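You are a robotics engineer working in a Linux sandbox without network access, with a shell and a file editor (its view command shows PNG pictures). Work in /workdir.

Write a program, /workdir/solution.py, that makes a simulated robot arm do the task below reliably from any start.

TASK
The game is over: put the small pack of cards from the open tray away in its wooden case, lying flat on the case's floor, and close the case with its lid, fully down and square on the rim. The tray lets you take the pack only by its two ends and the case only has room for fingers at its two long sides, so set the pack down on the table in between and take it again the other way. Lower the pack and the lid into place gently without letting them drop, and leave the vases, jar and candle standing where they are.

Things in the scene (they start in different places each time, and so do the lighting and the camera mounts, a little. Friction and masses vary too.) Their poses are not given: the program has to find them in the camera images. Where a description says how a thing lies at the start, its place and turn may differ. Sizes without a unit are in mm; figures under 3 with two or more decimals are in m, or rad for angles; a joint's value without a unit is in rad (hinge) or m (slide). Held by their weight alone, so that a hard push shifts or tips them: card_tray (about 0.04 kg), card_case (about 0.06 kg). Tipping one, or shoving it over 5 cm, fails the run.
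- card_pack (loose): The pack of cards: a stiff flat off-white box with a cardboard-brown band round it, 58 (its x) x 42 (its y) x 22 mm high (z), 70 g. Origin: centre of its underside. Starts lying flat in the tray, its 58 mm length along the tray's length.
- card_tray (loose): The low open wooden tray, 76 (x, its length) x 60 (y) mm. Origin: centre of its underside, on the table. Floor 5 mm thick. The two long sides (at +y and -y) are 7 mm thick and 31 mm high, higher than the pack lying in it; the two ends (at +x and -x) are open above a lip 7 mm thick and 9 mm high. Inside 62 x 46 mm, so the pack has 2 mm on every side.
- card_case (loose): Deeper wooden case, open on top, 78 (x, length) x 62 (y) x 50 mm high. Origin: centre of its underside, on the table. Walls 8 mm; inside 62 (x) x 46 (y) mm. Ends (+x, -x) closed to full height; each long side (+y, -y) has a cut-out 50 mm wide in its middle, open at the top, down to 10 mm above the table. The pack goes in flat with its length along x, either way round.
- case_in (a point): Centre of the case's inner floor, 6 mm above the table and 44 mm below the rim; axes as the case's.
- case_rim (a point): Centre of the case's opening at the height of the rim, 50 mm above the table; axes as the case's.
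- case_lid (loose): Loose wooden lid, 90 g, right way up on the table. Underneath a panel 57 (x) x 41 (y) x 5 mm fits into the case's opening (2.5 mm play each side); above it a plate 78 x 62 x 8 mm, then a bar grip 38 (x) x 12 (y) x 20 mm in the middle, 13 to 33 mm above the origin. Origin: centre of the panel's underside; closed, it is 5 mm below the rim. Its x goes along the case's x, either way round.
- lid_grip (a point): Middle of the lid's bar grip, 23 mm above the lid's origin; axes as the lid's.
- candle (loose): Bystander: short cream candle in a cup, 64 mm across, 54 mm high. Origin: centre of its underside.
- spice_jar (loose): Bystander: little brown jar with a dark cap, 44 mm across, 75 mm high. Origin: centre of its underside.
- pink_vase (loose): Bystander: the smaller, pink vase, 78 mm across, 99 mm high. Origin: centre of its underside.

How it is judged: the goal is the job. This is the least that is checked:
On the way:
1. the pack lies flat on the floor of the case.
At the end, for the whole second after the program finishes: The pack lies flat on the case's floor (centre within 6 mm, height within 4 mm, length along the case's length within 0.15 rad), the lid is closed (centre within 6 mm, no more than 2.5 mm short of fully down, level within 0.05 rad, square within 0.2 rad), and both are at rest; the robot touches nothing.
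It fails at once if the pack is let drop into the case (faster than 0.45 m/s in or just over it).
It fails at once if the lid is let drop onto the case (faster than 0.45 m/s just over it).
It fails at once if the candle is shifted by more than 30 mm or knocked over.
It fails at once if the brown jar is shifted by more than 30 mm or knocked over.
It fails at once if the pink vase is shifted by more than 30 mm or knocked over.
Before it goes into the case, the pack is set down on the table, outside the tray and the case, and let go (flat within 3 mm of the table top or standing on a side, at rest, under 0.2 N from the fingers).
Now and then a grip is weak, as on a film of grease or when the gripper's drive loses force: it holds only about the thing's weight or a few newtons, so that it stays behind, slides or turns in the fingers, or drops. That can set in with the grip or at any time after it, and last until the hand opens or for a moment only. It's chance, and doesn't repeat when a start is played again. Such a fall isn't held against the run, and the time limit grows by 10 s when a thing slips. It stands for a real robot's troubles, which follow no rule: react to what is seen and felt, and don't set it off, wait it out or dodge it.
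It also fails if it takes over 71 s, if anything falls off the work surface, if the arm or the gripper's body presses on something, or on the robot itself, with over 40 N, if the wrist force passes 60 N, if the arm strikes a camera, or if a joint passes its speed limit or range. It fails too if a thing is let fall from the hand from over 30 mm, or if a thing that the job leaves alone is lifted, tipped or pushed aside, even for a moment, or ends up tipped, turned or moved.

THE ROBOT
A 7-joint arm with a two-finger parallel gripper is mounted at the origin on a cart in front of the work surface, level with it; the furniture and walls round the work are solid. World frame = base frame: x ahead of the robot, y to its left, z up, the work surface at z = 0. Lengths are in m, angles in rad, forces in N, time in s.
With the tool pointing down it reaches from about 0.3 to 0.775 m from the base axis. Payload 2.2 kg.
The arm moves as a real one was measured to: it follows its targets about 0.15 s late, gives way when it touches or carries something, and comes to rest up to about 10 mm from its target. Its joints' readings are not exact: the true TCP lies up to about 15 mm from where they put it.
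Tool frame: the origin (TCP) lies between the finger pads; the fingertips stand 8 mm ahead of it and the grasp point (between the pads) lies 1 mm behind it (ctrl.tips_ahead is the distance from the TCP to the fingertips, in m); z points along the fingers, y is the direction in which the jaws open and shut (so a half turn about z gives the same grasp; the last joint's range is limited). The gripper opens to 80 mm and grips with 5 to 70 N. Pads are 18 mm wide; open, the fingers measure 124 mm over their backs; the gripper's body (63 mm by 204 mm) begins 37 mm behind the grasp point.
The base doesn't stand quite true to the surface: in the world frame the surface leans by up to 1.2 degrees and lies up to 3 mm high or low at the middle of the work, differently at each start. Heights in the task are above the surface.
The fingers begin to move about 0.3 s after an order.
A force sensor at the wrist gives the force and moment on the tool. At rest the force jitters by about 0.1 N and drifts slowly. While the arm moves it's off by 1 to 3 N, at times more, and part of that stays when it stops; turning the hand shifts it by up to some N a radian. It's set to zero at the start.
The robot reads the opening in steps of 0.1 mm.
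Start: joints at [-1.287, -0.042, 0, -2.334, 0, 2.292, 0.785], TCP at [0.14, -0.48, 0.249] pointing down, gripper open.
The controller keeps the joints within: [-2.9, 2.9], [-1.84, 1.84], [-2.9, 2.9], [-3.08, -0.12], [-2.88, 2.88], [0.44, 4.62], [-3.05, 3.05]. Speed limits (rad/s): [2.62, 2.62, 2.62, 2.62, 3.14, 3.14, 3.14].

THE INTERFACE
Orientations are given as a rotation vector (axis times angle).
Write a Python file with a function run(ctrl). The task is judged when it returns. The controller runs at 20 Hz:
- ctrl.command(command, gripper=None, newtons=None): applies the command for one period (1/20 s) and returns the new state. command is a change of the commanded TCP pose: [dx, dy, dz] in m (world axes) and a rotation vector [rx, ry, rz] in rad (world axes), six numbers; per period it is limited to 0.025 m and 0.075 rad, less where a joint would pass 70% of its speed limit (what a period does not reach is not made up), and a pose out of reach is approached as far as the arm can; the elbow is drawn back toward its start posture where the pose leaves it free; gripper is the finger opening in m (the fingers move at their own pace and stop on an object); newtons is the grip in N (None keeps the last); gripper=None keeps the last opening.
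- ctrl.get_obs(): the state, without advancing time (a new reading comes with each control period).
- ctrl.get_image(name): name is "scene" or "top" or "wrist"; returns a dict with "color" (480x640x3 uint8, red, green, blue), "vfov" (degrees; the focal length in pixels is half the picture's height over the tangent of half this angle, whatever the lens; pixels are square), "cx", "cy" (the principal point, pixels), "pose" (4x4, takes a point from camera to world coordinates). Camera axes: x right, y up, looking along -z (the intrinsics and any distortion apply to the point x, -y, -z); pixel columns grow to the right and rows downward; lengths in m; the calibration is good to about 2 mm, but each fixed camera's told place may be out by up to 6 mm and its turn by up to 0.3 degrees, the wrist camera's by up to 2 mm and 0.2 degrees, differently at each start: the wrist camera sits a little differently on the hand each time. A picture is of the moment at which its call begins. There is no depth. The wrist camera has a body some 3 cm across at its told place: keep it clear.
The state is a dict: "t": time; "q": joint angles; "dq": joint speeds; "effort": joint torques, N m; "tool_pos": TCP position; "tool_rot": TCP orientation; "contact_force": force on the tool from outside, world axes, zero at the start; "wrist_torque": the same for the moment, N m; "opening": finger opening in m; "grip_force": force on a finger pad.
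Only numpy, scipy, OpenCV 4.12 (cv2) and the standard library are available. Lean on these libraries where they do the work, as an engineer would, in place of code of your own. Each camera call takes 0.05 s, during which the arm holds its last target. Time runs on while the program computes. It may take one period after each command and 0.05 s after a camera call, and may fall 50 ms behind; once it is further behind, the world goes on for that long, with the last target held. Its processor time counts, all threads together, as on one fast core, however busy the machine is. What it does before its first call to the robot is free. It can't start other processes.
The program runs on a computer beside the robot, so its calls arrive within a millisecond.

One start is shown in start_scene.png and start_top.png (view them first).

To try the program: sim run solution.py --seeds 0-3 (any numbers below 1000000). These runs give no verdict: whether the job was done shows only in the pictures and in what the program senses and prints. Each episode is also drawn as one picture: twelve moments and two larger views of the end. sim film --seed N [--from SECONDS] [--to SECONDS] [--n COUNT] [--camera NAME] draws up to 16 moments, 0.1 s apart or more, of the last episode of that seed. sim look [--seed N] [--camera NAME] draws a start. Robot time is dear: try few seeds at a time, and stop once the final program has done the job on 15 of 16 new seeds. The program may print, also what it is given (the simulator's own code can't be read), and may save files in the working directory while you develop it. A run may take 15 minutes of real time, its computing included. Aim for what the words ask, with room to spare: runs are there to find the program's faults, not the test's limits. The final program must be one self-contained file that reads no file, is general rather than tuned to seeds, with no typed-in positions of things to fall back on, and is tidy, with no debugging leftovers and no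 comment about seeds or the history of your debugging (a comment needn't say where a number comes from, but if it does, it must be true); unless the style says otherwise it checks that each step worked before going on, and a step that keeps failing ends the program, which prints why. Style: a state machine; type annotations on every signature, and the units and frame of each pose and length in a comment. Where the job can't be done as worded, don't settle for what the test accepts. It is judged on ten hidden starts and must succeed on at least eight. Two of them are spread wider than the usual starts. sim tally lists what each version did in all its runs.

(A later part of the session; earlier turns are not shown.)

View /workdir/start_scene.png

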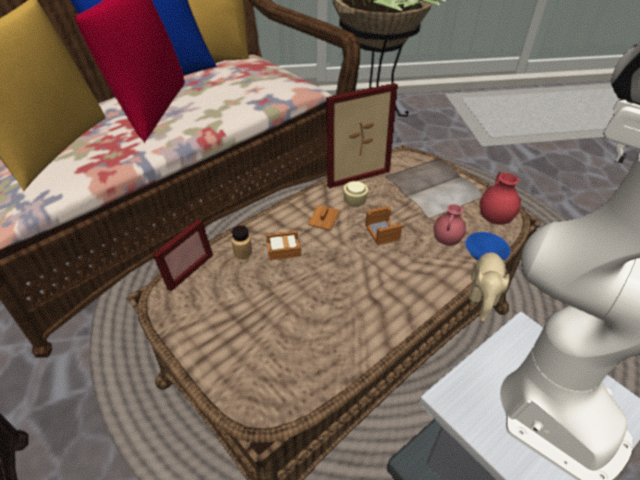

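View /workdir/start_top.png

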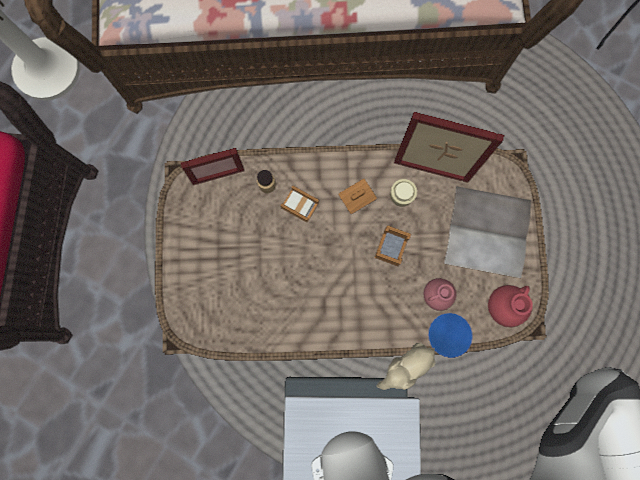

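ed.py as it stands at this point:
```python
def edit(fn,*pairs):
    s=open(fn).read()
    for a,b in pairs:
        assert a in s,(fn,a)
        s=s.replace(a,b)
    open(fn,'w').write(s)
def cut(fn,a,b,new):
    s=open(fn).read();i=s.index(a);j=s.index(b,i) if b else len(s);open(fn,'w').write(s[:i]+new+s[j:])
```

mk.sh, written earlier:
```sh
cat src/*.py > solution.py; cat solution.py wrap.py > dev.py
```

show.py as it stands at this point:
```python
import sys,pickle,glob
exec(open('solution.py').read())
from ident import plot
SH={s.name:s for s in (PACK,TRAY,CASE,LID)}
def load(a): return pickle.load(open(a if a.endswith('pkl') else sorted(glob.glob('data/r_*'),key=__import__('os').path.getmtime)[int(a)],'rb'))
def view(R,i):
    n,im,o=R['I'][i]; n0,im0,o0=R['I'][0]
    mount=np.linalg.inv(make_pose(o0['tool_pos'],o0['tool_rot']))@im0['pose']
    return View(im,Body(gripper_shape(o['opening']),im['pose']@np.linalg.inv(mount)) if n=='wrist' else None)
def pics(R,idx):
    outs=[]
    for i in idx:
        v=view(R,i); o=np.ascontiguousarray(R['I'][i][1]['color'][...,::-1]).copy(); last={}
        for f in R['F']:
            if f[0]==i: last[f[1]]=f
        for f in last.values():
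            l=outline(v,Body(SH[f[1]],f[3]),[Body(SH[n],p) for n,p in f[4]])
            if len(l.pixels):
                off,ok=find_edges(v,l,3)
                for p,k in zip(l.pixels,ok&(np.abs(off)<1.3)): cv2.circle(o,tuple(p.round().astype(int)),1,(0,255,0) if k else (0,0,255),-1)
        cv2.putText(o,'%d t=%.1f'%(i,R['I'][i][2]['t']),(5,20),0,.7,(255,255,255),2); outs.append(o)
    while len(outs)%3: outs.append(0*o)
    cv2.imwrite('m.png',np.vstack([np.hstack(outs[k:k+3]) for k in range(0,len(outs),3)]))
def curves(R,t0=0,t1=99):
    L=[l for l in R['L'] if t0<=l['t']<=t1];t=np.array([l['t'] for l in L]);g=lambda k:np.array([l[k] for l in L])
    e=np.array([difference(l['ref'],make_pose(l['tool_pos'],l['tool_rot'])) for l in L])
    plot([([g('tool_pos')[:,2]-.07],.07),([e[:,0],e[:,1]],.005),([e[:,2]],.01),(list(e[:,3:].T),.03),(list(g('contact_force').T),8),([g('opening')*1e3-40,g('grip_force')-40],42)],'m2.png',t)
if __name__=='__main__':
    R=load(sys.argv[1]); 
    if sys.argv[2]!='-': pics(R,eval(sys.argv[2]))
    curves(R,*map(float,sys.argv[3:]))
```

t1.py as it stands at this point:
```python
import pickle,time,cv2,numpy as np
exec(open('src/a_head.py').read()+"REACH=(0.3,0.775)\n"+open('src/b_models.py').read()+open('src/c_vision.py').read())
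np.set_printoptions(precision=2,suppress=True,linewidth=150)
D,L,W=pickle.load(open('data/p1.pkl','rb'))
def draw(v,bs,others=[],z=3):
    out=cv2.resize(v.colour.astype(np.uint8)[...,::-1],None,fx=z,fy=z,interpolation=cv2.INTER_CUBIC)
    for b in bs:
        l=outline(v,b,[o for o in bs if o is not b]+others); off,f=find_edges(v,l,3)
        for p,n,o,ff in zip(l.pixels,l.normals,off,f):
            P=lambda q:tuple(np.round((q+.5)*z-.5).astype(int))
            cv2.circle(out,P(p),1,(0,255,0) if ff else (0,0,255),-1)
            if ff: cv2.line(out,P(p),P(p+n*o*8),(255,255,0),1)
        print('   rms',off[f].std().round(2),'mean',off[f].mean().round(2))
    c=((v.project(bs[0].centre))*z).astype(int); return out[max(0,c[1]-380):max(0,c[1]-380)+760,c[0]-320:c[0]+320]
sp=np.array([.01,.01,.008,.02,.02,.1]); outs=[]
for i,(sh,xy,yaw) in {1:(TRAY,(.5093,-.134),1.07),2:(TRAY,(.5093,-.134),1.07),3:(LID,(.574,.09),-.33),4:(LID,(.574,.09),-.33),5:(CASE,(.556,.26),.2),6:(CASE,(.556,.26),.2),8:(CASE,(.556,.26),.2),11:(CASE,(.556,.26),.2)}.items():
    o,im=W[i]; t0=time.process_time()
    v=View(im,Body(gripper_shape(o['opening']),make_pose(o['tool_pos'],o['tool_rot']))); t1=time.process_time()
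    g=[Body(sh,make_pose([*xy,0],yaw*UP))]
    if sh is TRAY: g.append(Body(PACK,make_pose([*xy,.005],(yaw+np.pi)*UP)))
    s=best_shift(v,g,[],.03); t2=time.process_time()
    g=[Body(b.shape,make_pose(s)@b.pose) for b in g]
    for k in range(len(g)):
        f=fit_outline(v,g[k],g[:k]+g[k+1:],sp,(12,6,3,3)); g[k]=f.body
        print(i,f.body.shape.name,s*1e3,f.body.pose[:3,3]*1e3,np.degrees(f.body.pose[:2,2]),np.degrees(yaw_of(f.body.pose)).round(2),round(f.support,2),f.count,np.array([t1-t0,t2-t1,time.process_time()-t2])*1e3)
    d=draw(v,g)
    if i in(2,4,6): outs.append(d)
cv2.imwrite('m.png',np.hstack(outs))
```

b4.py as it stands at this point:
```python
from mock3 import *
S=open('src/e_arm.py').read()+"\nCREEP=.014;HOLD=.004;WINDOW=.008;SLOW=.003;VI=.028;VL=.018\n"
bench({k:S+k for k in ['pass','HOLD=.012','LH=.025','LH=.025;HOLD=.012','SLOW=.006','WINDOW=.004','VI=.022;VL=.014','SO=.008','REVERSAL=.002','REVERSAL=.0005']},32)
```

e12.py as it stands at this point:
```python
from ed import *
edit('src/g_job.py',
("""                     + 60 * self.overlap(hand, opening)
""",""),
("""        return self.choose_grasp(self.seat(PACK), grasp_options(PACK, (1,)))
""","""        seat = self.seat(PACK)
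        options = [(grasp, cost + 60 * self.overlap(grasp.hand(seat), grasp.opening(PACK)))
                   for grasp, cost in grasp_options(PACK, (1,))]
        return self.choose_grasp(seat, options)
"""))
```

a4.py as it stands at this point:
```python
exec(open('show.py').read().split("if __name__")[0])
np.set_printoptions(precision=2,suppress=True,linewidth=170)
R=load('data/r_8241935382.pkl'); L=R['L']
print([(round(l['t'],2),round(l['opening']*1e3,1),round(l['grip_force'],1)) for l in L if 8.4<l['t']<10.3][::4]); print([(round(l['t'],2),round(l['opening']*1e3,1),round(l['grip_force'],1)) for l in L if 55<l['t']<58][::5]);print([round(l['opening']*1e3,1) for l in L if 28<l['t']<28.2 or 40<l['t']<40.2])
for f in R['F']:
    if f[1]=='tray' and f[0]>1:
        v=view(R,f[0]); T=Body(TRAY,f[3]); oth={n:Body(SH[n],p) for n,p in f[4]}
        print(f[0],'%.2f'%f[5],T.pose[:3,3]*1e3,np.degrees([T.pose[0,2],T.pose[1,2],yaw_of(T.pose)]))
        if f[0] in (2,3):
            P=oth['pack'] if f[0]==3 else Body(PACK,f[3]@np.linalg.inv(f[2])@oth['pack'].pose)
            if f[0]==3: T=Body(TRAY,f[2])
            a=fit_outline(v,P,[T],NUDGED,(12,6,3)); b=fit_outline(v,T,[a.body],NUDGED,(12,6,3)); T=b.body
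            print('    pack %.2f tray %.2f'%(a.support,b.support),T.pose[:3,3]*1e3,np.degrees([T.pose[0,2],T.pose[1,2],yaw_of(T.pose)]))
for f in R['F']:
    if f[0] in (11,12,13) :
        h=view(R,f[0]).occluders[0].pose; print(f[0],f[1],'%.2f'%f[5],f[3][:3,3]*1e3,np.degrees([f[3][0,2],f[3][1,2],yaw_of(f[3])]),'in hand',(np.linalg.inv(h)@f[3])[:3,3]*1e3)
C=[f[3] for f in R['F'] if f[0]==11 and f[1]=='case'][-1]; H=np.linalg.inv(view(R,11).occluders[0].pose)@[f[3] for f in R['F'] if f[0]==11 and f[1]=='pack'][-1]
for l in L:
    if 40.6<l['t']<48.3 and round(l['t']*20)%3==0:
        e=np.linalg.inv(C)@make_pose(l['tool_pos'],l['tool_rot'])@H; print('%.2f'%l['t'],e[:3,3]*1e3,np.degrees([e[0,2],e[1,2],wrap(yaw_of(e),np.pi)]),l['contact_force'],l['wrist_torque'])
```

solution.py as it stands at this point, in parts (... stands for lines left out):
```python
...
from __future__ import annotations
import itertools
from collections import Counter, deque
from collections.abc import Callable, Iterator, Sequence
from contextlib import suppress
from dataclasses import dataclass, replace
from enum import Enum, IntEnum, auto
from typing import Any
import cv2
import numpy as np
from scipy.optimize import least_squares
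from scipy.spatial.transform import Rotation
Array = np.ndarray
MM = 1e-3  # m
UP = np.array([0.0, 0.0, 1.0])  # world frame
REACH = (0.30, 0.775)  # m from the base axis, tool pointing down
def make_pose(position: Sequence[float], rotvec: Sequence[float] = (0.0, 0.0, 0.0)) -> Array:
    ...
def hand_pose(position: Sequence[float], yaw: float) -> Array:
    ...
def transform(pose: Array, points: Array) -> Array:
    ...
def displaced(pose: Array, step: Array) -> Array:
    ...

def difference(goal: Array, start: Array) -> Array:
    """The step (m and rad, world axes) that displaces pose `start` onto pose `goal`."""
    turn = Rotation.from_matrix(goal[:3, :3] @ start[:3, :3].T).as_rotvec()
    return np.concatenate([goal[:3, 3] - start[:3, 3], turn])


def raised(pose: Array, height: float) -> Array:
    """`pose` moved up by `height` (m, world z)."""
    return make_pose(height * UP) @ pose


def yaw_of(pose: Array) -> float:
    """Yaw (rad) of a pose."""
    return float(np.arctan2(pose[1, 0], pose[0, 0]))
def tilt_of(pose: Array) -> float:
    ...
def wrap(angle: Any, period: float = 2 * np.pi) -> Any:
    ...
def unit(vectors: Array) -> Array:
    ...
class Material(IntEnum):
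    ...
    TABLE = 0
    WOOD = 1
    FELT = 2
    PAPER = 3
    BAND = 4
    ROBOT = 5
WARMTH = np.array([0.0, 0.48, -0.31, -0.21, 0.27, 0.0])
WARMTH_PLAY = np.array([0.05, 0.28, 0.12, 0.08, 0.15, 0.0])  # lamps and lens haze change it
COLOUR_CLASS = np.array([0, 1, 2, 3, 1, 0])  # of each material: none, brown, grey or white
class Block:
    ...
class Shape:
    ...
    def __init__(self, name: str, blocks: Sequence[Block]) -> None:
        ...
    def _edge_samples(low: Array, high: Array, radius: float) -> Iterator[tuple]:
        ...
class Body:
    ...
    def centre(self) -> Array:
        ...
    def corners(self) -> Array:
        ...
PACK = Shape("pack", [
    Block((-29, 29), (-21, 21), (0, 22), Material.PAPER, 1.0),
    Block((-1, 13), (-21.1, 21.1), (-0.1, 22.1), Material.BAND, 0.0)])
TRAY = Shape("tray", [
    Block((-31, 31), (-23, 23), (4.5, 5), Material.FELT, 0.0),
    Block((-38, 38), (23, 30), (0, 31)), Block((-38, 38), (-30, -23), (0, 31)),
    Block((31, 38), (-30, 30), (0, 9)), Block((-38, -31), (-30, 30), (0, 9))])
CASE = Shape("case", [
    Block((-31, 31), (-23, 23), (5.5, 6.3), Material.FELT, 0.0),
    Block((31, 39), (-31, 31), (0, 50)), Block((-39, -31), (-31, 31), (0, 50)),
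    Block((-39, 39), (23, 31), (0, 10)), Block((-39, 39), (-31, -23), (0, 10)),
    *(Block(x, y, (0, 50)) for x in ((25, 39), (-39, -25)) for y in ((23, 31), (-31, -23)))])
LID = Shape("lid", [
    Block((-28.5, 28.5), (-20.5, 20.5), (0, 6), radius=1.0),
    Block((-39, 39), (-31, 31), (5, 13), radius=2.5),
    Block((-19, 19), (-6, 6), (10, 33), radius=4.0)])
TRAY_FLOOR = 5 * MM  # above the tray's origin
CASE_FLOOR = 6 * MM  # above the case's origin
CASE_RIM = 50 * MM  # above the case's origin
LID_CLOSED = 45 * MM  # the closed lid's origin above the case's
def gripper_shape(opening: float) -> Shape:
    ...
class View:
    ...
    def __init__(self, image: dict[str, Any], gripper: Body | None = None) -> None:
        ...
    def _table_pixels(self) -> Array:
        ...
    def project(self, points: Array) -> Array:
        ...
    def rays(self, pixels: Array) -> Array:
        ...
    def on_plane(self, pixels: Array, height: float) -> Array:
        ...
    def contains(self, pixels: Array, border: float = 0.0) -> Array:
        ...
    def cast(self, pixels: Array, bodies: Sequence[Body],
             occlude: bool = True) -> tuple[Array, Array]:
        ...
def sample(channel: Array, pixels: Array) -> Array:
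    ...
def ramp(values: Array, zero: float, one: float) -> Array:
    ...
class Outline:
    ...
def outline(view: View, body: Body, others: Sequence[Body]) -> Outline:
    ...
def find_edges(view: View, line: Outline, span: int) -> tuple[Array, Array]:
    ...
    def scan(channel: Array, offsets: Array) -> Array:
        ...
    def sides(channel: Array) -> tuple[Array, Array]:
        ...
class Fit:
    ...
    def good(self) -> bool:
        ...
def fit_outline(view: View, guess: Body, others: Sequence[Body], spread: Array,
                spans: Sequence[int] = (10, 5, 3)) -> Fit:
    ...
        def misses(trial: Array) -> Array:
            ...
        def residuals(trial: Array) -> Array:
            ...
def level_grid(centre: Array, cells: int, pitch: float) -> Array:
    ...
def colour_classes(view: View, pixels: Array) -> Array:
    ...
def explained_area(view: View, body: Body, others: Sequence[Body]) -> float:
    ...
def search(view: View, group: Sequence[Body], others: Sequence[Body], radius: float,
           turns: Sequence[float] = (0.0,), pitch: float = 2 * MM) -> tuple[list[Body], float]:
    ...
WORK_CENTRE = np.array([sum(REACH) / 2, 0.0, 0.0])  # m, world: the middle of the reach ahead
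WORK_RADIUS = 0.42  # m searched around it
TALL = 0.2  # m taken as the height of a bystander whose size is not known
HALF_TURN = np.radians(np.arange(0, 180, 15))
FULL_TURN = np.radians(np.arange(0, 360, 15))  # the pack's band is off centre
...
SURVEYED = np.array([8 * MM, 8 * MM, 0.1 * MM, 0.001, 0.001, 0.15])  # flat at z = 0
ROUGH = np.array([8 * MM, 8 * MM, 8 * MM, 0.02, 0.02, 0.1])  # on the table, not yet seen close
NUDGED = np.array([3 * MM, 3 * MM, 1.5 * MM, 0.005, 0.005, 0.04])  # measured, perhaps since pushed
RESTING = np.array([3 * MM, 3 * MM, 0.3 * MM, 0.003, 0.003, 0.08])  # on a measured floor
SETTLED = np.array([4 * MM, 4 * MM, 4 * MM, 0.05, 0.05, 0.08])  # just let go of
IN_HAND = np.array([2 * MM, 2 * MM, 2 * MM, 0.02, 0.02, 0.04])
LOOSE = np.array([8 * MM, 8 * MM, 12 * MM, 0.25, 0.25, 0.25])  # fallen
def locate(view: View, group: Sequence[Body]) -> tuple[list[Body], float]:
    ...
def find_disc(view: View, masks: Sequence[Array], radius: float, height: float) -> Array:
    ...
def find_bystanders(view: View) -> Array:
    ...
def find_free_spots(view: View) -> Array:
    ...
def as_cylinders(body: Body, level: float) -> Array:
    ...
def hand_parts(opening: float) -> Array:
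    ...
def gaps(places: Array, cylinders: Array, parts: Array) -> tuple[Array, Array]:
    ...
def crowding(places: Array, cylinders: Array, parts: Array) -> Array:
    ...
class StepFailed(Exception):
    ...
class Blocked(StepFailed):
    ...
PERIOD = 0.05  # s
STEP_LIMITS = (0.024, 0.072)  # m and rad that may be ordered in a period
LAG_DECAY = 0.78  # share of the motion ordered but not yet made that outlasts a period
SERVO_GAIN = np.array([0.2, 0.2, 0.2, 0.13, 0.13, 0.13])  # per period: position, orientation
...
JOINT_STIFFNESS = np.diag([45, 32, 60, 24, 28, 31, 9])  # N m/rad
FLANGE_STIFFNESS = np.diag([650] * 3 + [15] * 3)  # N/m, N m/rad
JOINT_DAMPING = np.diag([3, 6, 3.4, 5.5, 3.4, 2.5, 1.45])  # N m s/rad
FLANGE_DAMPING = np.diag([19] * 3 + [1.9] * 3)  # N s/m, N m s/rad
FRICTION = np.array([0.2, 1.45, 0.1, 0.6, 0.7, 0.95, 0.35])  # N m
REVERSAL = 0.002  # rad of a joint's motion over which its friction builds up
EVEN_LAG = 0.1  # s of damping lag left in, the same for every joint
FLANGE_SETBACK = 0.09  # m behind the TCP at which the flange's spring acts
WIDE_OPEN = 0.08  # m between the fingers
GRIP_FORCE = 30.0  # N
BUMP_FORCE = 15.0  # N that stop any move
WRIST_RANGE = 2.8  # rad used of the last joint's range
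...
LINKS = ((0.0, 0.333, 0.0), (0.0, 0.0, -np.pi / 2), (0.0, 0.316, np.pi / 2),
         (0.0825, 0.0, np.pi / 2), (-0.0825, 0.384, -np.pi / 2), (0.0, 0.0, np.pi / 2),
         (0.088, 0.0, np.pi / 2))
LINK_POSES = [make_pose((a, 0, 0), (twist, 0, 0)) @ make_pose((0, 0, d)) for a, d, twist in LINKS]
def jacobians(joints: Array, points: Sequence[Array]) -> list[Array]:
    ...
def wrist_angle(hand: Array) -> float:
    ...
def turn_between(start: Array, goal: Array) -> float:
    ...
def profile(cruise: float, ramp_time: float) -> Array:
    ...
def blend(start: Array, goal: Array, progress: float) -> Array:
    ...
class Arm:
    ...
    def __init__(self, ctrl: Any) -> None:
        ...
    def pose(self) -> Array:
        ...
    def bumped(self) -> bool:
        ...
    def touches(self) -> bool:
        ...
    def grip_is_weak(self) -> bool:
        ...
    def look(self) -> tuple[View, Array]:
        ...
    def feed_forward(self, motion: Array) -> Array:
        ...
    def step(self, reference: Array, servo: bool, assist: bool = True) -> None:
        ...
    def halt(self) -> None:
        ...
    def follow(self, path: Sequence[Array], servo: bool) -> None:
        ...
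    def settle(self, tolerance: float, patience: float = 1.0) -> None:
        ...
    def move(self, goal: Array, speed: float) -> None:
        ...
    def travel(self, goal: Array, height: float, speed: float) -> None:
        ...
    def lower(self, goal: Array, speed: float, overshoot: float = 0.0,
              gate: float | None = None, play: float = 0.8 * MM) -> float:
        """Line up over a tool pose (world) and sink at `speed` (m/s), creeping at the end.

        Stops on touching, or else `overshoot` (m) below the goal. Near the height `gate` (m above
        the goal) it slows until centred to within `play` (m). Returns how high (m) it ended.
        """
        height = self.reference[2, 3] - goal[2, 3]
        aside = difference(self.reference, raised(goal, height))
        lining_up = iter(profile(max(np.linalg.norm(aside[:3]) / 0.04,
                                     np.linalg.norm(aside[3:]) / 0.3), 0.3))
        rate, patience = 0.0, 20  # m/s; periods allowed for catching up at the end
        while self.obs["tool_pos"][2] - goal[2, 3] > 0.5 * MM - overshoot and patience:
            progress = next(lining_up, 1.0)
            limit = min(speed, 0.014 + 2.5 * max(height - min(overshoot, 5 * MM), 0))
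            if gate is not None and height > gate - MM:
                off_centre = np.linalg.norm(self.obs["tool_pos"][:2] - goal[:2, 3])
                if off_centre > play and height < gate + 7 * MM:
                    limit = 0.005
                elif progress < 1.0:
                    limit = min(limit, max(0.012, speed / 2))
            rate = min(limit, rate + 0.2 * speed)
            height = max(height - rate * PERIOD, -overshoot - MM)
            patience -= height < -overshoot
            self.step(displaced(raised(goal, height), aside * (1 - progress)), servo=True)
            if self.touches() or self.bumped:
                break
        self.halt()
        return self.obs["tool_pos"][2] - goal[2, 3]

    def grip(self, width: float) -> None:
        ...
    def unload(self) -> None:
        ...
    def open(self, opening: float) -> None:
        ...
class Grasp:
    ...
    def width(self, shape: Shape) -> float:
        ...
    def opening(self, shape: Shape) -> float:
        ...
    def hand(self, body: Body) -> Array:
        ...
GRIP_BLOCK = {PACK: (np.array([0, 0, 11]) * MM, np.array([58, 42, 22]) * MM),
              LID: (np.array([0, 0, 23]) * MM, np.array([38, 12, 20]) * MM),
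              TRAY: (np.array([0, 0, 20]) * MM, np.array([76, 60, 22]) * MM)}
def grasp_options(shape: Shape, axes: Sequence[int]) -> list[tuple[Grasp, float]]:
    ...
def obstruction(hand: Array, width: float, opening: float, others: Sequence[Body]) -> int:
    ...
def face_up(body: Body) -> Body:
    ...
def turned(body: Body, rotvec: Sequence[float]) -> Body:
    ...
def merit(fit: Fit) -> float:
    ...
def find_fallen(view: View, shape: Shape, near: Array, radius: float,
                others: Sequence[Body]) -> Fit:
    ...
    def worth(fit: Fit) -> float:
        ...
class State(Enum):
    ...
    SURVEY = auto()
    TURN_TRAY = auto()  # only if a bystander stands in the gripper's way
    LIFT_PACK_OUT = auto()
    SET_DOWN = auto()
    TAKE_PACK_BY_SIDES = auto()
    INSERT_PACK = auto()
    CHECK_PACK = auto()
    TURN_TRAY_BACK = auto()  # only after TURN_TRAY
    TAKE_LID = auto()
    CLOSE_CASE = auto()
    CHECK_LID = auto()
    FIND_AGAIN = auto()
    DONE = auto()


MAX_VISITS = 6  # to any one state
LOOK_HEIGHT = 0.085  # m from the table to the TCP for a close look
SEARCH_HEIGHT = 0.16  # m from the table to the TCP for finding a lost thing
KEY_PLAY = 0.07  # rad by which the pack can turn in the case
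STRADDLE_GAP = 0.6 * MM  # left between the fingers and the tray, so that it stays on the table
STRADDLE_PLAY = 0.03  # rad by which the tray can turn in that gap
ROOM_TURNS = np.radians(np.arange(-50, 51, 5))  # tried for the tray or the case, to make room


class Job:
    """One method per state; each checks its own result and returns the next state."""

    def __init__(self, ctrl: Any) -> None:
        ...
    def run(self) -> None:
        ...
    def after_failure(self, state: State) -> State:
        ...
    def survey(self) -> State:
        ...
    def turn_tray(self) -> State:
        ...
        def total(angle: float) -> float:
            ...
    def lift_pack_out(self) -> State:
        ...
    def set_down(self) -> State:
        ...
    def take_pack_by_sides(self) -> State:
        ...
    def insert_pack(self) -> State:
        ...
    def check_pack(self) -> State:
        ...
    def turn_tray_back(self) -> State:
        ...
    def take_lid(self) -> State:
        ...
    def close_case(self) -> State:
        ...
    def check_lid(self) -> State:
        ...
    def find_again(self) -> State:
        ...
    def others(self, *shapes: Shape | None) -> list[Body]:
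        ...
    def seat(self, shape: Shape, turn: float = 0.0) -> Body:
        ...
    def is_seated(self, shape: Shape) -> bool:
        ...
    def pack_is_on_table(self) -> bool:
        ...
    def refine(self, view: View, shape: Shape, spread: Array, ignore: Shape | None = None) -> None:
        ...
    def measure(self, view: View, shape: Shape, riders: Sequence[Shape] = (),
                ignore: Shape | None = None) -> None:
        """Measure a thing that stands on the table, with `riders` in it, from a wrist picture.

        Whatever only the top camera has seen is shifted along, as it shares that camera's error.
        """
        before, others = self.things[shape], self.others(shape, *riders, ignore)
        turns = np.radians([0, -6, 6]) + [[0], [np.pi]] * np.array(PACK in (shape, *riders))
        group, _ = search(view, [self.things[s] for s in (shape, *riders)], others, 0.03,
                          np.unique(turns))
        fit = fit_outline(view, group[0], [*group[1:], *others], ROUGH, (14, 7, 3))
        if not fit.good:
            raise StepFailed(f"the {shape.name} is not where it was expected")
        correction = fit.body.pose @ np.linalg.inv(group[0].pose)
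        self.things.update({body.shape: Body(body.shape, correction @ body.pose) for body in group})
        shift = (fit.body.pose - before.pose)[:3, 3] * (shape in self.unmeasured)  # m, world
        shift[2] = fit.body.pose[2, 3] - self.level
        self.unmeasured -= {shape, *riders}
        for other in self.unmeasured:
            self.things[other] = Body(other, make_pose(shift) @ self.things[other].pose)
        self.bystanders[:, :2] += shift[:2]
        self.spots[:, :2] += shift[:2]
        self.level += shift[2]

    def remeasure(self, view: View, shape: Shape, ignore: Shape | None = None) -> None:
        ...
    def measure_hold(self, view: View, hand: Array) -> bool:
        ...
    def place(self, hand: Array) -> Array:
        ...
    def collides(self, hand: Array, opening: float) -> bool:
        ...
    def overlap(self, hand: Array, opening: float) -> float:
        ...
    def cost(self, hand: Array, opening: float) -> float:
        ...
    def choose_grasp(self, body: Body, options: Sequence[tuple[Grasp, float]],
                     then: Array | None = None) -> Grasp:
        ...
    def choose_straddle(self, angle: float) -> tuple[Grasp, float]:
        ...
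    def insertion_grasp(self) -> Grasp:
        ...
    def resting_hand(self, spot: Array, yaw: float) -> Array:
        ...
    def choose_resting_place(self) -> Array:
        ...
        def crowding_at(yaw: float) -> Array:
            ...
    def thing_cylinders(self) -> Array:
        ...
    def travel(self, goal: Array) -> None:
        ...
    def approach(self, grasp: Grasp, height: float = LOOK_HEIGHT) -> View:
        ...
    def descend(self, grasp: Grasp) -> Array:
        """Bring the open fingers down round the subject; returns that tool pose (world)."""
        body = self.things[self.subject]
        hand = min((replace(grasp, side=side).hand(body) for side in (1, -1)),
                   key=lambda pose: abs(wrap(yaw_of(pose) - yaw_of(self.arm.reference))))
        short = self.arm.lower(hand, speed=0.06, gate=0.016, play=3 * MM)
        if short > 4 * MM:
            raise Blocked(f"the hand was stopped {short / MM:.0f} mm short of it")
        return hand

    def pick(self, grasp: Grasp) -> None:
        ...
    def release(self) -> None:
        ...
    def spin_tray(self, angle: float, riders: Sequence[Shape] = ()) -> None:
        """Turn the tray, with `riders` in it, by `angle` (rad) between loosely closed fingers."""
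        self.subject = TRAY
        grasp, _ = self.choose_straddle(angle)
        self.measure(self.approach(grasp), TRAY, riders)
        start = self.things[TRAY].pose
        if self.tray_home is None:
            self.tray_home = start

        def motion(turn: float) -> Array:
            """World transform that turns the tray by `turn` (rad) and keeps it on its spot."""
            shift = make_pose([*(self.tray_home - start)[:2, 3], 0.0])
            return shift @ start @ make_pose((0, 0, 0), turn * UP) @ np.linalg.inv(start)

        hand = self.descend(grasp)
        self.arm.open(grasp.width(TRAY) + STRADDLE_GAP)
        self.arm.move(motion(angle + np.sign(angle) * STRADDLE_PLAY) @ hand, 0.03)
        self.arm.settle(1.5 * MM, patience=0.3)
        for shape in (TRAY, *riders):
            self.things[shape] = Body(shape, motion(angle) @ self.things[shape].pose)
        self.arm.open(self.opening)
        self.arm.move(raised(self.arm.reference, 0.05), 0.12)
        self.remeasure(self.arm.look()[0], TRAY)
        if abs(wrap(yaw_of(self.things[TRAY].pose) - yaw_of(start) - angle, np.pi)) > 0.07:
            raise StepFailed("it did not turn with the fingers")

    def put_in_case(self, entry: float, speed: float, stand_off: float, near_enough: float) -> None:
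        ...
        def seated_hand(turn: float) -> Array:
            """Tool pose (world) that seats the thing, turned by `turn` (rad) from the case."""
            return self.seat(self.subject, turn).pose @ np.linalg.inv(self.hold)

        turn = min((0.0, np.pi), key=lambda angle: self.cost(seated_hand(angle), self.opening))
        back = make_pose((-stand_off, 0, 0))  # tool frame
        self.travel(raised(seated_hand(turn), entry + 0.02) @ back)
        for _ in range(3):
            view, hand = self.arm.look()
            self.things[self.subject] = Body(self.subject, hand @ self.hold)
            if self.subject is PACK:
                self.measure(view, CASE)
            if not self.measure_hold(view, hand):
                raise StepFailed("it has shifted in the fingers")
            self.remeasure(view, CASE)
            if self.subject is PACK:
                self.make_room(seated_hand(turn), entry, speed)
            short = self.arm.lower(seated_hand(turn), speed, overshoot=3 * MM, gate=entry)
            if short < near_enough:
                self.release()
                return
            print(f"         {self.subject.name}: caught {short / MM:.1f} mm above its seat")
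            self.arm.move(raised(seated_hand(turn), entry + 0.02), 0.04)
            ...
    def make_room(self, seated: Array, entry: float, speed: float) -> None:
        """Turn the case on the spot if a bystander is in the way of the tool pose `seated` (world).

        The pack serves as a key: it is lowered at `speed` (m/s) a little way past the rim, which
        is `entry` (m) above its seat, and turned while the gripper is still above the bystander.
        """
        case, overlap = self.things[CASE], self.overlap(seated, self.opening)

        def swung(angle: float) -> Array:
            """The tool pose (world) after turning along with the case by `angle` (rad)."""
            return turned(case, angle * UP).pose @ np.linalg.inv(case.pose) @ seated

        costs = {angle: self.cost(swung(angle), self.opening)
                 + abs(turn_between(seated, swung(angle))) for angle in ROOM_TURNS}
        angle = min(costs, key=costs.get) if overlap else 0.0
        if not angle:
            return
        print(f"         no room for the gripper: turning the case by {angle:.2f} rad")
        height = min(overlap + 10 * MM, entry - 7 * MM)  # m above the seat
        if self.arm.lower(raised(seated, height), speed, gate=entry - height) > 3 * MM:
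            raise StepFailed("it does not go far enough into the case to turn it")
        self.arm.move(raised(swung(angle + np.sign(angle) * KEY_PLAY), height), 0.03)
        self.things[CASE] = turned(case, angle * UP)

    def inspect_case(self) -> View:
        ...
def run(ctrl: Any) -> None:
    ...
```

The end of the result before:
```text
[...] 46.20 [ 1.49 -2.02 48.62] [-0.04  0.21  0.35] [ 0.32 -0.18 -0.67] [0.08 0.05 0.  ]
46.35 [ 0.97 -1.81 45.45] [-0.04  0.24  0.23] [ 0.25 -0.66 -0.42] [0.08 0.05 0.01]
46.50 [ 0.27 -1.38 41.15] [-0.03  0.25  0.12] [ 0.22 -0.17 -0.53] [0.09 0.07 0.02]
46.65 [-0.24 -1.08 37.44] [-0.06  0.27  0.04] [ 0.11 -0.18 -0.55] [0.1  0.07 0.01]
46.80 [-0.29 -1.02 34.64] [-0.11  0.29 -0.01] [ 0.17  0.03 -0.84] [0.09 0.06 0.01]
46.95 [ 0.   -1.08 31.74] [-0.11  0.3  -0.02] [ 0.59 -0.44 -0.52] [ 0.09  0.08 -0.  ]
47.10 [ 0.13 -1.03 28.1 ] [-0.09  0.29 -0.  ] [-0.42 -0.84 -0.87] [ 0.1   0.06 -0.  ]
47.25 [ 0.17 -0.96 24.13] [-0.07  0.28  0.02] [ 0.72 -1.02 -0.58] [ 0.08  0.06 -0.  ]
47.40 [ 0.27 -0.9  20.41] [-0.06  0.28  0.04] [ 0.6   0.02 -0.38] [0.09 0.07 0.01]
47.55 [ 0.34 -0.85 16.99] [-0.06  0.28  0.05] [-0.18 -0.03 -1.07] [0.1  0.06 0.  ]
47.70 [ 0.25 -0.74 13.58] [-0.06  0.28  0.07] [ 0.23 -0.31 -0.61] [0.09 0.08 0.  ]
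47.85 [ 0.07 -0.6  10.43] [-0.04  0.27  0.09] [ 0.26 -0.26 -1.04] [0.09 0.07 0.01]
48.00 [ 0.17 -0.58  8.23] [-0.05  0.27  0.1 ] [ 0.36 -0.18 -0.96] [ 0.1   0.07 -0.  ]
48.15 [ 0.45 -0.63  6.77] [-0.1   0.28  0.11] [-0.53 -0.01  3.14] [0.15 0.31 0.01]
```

```bash
cd /workdir && cat > a5.py <<'X'
exec(open('show.py').read().split("if __name__")[0])
import os
np.set_printoptions(precision=1,suppress=True,linewidth=170)
BL=Shape('b',[Block((-31,31),(-23,23),(0,22),Material.ROBOT)])
def d(f): P=f.body.pose; return '%.2f %3d %s %s'%(f.support,f.count,P[:3,3]*1e3,np.degrees([P[0,2],P[1,2]]))
for fn in sorted(glob.glob('data/r_*'),key=os.path.getmtime)[-16:]:
    R=load(fn); cs=[f[3] for f in R['F'] if f[1]=='case' and f[0]>1]
    for f in R['F']:
        if f[1]=='tray' and f[0]==2 and len(f)>8:
            v=view(R,2); T=Body(TRAY,f[2]); oth=[Body(SH[n],p) for n,p in f[4]]
            a=fit_outline(v,T,oth,ROUGH,(14,7,3))
            # pack carried along between rounds
            g,o=T,oth[0]
            for sp in ((14,),(7,3)):
                c=fit_outline(v,g,[o]+oth[1:],ROUGH,sp); o=Body(PACK,c.body.pose@np.linalg.inv(g.pose)@o.pose); g=c.body
            b=fit_outline(v,T,[Body(BL,oth[0].pose)]+oth[1:],ROUGH,(14,7,3))
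            print(fn[-8:-4],d(a),'|',d(b),'|',d(c),'| case',np.degrees([cs[0][0,2],cs[0][1,2]]))
X
python3 a5.py
```

```text
Traceback (most recent call last):
  File "/workdir/a5.py", line 17, in <module>
    print(fn[-8:-4],d(a),'|',d(b),'|',d(c),'| case',np.degrees([cs[0][0,2],cs[0][1,2]]))
                                                                ~~^^^
IndexError: list index out of range
```

```bash
cd /workdir && sed -i "s/f\[1\]=='case' and f\[0\]>1\]/f[1]=='case' and f[0]>1] or [np.eye(4)]/" a5.py; python3 a5.py
```

```text
6734 0.99 158 [ 440.4 -133.3    4.3] [-0.4  0.7] | 0.99 142 [ 440.3 -133.3    4.4] [0.2 0.7] | 0.99 159 [ 440.4 -133.3    4.3] [-0.4  0.7] | case [0. 0.]
2263 1.00 163 [531.4 -97.3   3.3] [0.2 0.2] | 1.00 146 [531.5 -97.3   3.3] [-0.3  0.4] | 1.00 163 [531.4 -97.3   3.3] [0.2 0.2] | case [-0.1 -0.2]
0106 1.00 162 [411.3 244.5   6.4] [-1.6 -0.8] | 1.00 146 [411.3 244.5   6.4] [-1.9 -0.9] | 1.00 163 [411.3 244.5   6.4] [-1.7 -0.9] | case [-1.   0.2]
3567 0.90 164 [602.6 329.7   2.5] [-0.5  0.7] | 0.99 130 [602.7 329.7   2.4] [-1.1  0.8] | 1.00 164 [602.6 329.7   2.5] [-0.5  0.6] | case [0.1 0.6]
1296 0.91 168 [530.6 303.6   2.7] [-0.2  1.1] | 1.00 119 [530.7 303.7   2.6] [-0.8  0.9] | 1.00 188 [530.6 303.7   2.9] [-0.3  0.8] | case [0.4 1.1]
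9266 0.94 160 [636.3 222.   10.4] [-1.8 -0.1] | 1.00 144 [636.4 221.9  10.4] [-2.1  0.1] | 1.00 161 [636.3 222.   10.4] [-1.7 -0.2] | case [-1.4  0.2]
0947 0.98 189 [558.6 323.7   4.2] [-0.4 -0. ] | 1.00 125 [558.7 323.8   4.1] [-1.2  0.1] | 0.99 160 [558.6 323.8   4. ] [-0.5 -0.3] | case [-0.6  0.9]
9125 0.99 163 [562.5 270.2   2.6] [-1.8  0.8] | 0.99 145 [562.5 270.2   2.6] [-2.2  0.8] | 0.99 161 [562.5 270.2   2.6] [-1.8  0.9] | case [-1.6  1.3]
5074 0.98 189 [558.6 323.7   4.2] [-0.4 -0. ] | 1.00 125 [558.7 323.8   4.1] [-1.2  0.1] | 0.99 160 [558.6 323.8   4. ] [-0.5 -0.3] | case [-0.5  0.5]
2424 0.91 168 [530.6 303.6   2.7] [-0.2  1.1] | 1.00 119 [530.6 303.7   2.6] [-0.8  0.9] | 1.00 188 [530.6 303.7   2.8] [-0.3  0.7] | case [0.4 1.2]
9138 0.95 185 [521.6 -67.    3.7] [0.2 1.1] | 1.00 136 [521.7 -67.    3.6] [-0.7  1.2] | 0.95 185 [521.6 -67.    3.7] [0.2 1.1] | case [-0.5  0.6]
8833 1.00 160 [517.9 -87.7   5.6] [-1.3  1.3] | 1.00 144 [517.9 -87.7   5.6] [-1.7  1.4] | 1.00 161 [517.9 -87.7   5.6] [-1.3  1.3] | case [-1.7  0.7]
1482 0.91 169 [530.6 303.6   2.7] [-0.2  1.1] | 1.00 119 [530.6 303.7   2.6] [-0.7  0.9] | 1.00 188 [530.6 303.7   2.8] [-0.3  0.8] | case [0.3 1.2]
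2132 1.00 160 [517.9 -87.7   5.6] [-1.3  1.3] | 1.00 144 [517.9 -87.7   5.6] [-1.7  1.4] | 1.00 161 [517.9 -87.7   5.6] [-1.3  1.3] | case [-1.7  0.7]
5409 0.94 149 [604.9 283.7   1.4] [-0.4  0.3] | 0.93 131 [604.9 283.7   1.4] [-0.4  0.3] | 0.94 149 [604.9 283.7   1.4] [-0.4  0.3] | case [0.3 0.8]
5382 0.84 156 [623.7 148.6   6.4] [ 2.3 -1.7] | 1.00 121 [625.1 147.1   5.7] [-1.8  1. ] | 0.98 144 [625.1 147.2   5.6] [-1.6  1.2] | case [-1.4  1.3]
```

```bash
cd /workdir && cat > e16.py <<'X'
from ed import *
edit('src/a_head.py',
('''def raised(pose: Array, height: float) -> Array:
    """`pose` moved up by `height` (m, world z)."""
    return make_pose(height * UP) @ pose''','''def raised(pose: Array, height: float, axis: Array = UP) -> Array:
    """`pose` moved up by `height` (m) along a nearly upright unit `axis` (world)."""
    return make_pose(height * axis) @ pose'''))
edit('src/e_arm.py',
("""              gate: float | None = None, play: float = 0.8 * MM) -> float:
        \"\"\"Line up over a tool pose (world) and sink at `speed` (m/s), creeping at the end.
""","""              gate: float | None = None, play: float = 0.8 * MM, axis: Array = UP) -> float:
        \"\"\"Line up over a tool pose and sink along `axis` (both world) at up to `speed` (m/s).
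"""),
("aside = difference(self.reference, raised(goal, height))","aside = difference(self.reference, raised(goal, height, axis))"),
("off_centre = np.linalg.norm(self.obs[\"tool_pos\"][:2] - goal[:2, 3])","off_centre = np.linalg.norm(np.cross(self.obs[\"tool_pos\"] - goal[:3, 3], axis))"),
("self.step(displaced(raised(goal, height), aside * (1 - progress)), servo=True)","self.step(displaced(raised(goal, height, axis), aside * (1 - progress)), servo=True)"))
edit('src/g_job.py',
("STRADDLE_GAP = 0.6 * MM","STRADDLE_GAP = 1.0 * MM"),("STRADDLE_PLAY = 0.03","STRADDLE_PLAY = 0.05"),
("""        fit = fit_outline(view, group[0], [*group[1:], *others], ROUGH, (14, 7, 3))
        if not fit.good:
            raise StepFailed(f"the {shape.name} is not where it was expected")
        correction = fit.body.pose @ np.linalg.inv(group[0].pose)
        self.things.update({body.shape: Body(body.shape, correction @ body.pose) for body in group})
""","""        for spans in ((14,), (7, 3)) if riders else ((14, 7, 3),):  # riders follow in between
            fit = fit_outline(view, group[0], [*group[1:], *others], ROUGH, spans)
            correction = fit.body.pose @ np.linalg.inv(group[0].pose)
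            group = [Body(body.shape, correction @ body.pose) for body in group]
        if not fit.good:
            raise StepFailed(f"the {shape.name} is not where it was expected")
        self.things.update({body.shape: body for body in group})
"""),
("        self.remeasure(self.arm.look()[0], TRAY)\n","        self.measure(self.arm.look()[0], TRAY, riders)\n"),
("""            short = self.arm.lower(seated_hand(turn), speed, overshoot=3 * MM, gate=entry)
""","""            axis = self.things[CASE].pose[:3, 2]
            short = self.arm.lower(seated_hand(turn), speed, 3 * MM, gate=entry, axis=axis)
"""),
("self.arm.move(raised(seated_hand(turn), entry + 0.02), 0.04)","self.arm.move(raised(seated_hand(turn), entry + 0.02, axis), 0.04)"),
("""        if self.arm.lower(raised(seated, height), speed, gate=entry - height) > 3 * MM:
""","""        axis = case.pose[:3, 2]
        goal = raised(seated, height, axis)
        if self.arm.lower(goal, speed, gate=entry - height, axis=axis) > 3 * MM:
"""),
("np.sign(angle) * KEY_PLAY), height), 0.03)","np.sign(angle) * KEY_PLAY), height, axis), 0.03)"),
("""        short = self.arm.lower(hand, speed=0.06, gate=0.016, play=3 * MM)
""","""        short = self.arm.lower(hand, speed=0.06, gate=0.016, play=3 * MM)
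"""))
X
python3 e16.py; sh mk.sh; awk 'length>100{print FILENAME":"FNR": "length}' src/*.py
cat > a6.py <<'X'
exec(open('show.py').read().split("if __name__")[0])
np.set_printoptions(precision=1,suppress=True,linewidth=170)
R=load('data/r_8241935382.pkl'); _f=fit_outline
def fit_outline(*a):
    f=_f(*a); print('   %.2f'%f.support,f.count); return f
for i,rid in ((2,[PACK]),(3,[PACK]),(14,[]),(15,[])):
    f=[f for f in R['F'] if f[0]==i and f[1]=='tray'][0]
    J=Job.__new__(Job); J.things={SH[n]:Body(SH[n],p) for n,p in f[4]}; J.things[TRAY]=Body(TRAY,f[2]); J.unmeasured=set(); J.level=0; J.bystanders=np.zeros((1,4)); J.spots=np.zeros((1,3))
    J.measure(view(R,i),TRAY,rid); P=J.things[TRAY].pose; print(i,P[:3,3]*1e3,np.degrees([P[0,2],P[1,2],yaw_of(P)]))
X
python3 a6.py; sed -n '/    def lower/,/    def grip/p' solution.py
```

```text
   0.94 141
   0.98 144
2 [625.1 147.2   5.6] [  -1.6    1.2 -127.5]
   0.93 139
   0.98 175
3 [624.6 145.9   5.7] [  -1.6    1.8 -156.9]
   0.91 253
14 [625.  146.1   6. ] [  -1.4    1.5 -156.9]
   0.91 253
15 [624.6 147.2   6. ] [  -1.5    1.5 -129.9]
    def lower(self, goal: Array, speed: float, overshoot: float = 0.0,
              gate: float | None = None, play: float = 0.8 * MM, axis: Array = UP) -> float:
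        """Line up over a tool pose and sink along `axis` (both world) at up to `speed` (m/s).

        Stops on touching, or else `overshoot` (m) below the goal. Near the height `gate` (m above
        the goal) it slows until centred to within `play` (m). Returns how high (m) it ended.
        """
        height = self.reference[2, 3] - goal[2, 3]
        aside = difference(self.reference, raised(goal, height, axis))
        lining_up = iter(profile(max(np.linalg.norm(aside[:3]) / 0.04,
                                     np.linalg.norm(aside[3:]) / 0.3), 0.3))
        rate, patience = 0.0, 20  # m/s; periods allowed for catching up at the end
        while self.obs["tool_pos"][2] - goal[2, 3] > 0.5 * MM - overshoot and patience:
            progress = next(lining_up, 1.0)
            limit = min(speed, 0.014 + 2.5 * max(height - min(overshoot, 5 * MM), 0))
            if gate is not None and height > gate - MM:
                off_centre = np.linalg.norm(np.cross(self.obs["tool_pos"] - goal[:3, 3], axis))
                if off_centre > play and height < gate + 7 * MM:
                    limit = 0.005
                elif progress < 1.0:
                    limit = min(limit, max(0.012, speed / 2))
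            rate = min(limit, rate + 0.2 * speed)
            height = max(height - rate * PERIOD, -overshoot - MM)
            patience -= height < -overshoot
            self.step(displaced(raised(goal, height, axis), aside * (1 - progress)), servo=True)
            if self.touches() or self.bumped:
                break
        self.halt()
        return self.obs["tool_pos"][2] - goal[2, 3]

    def grip(self, width: float) -> None:
```

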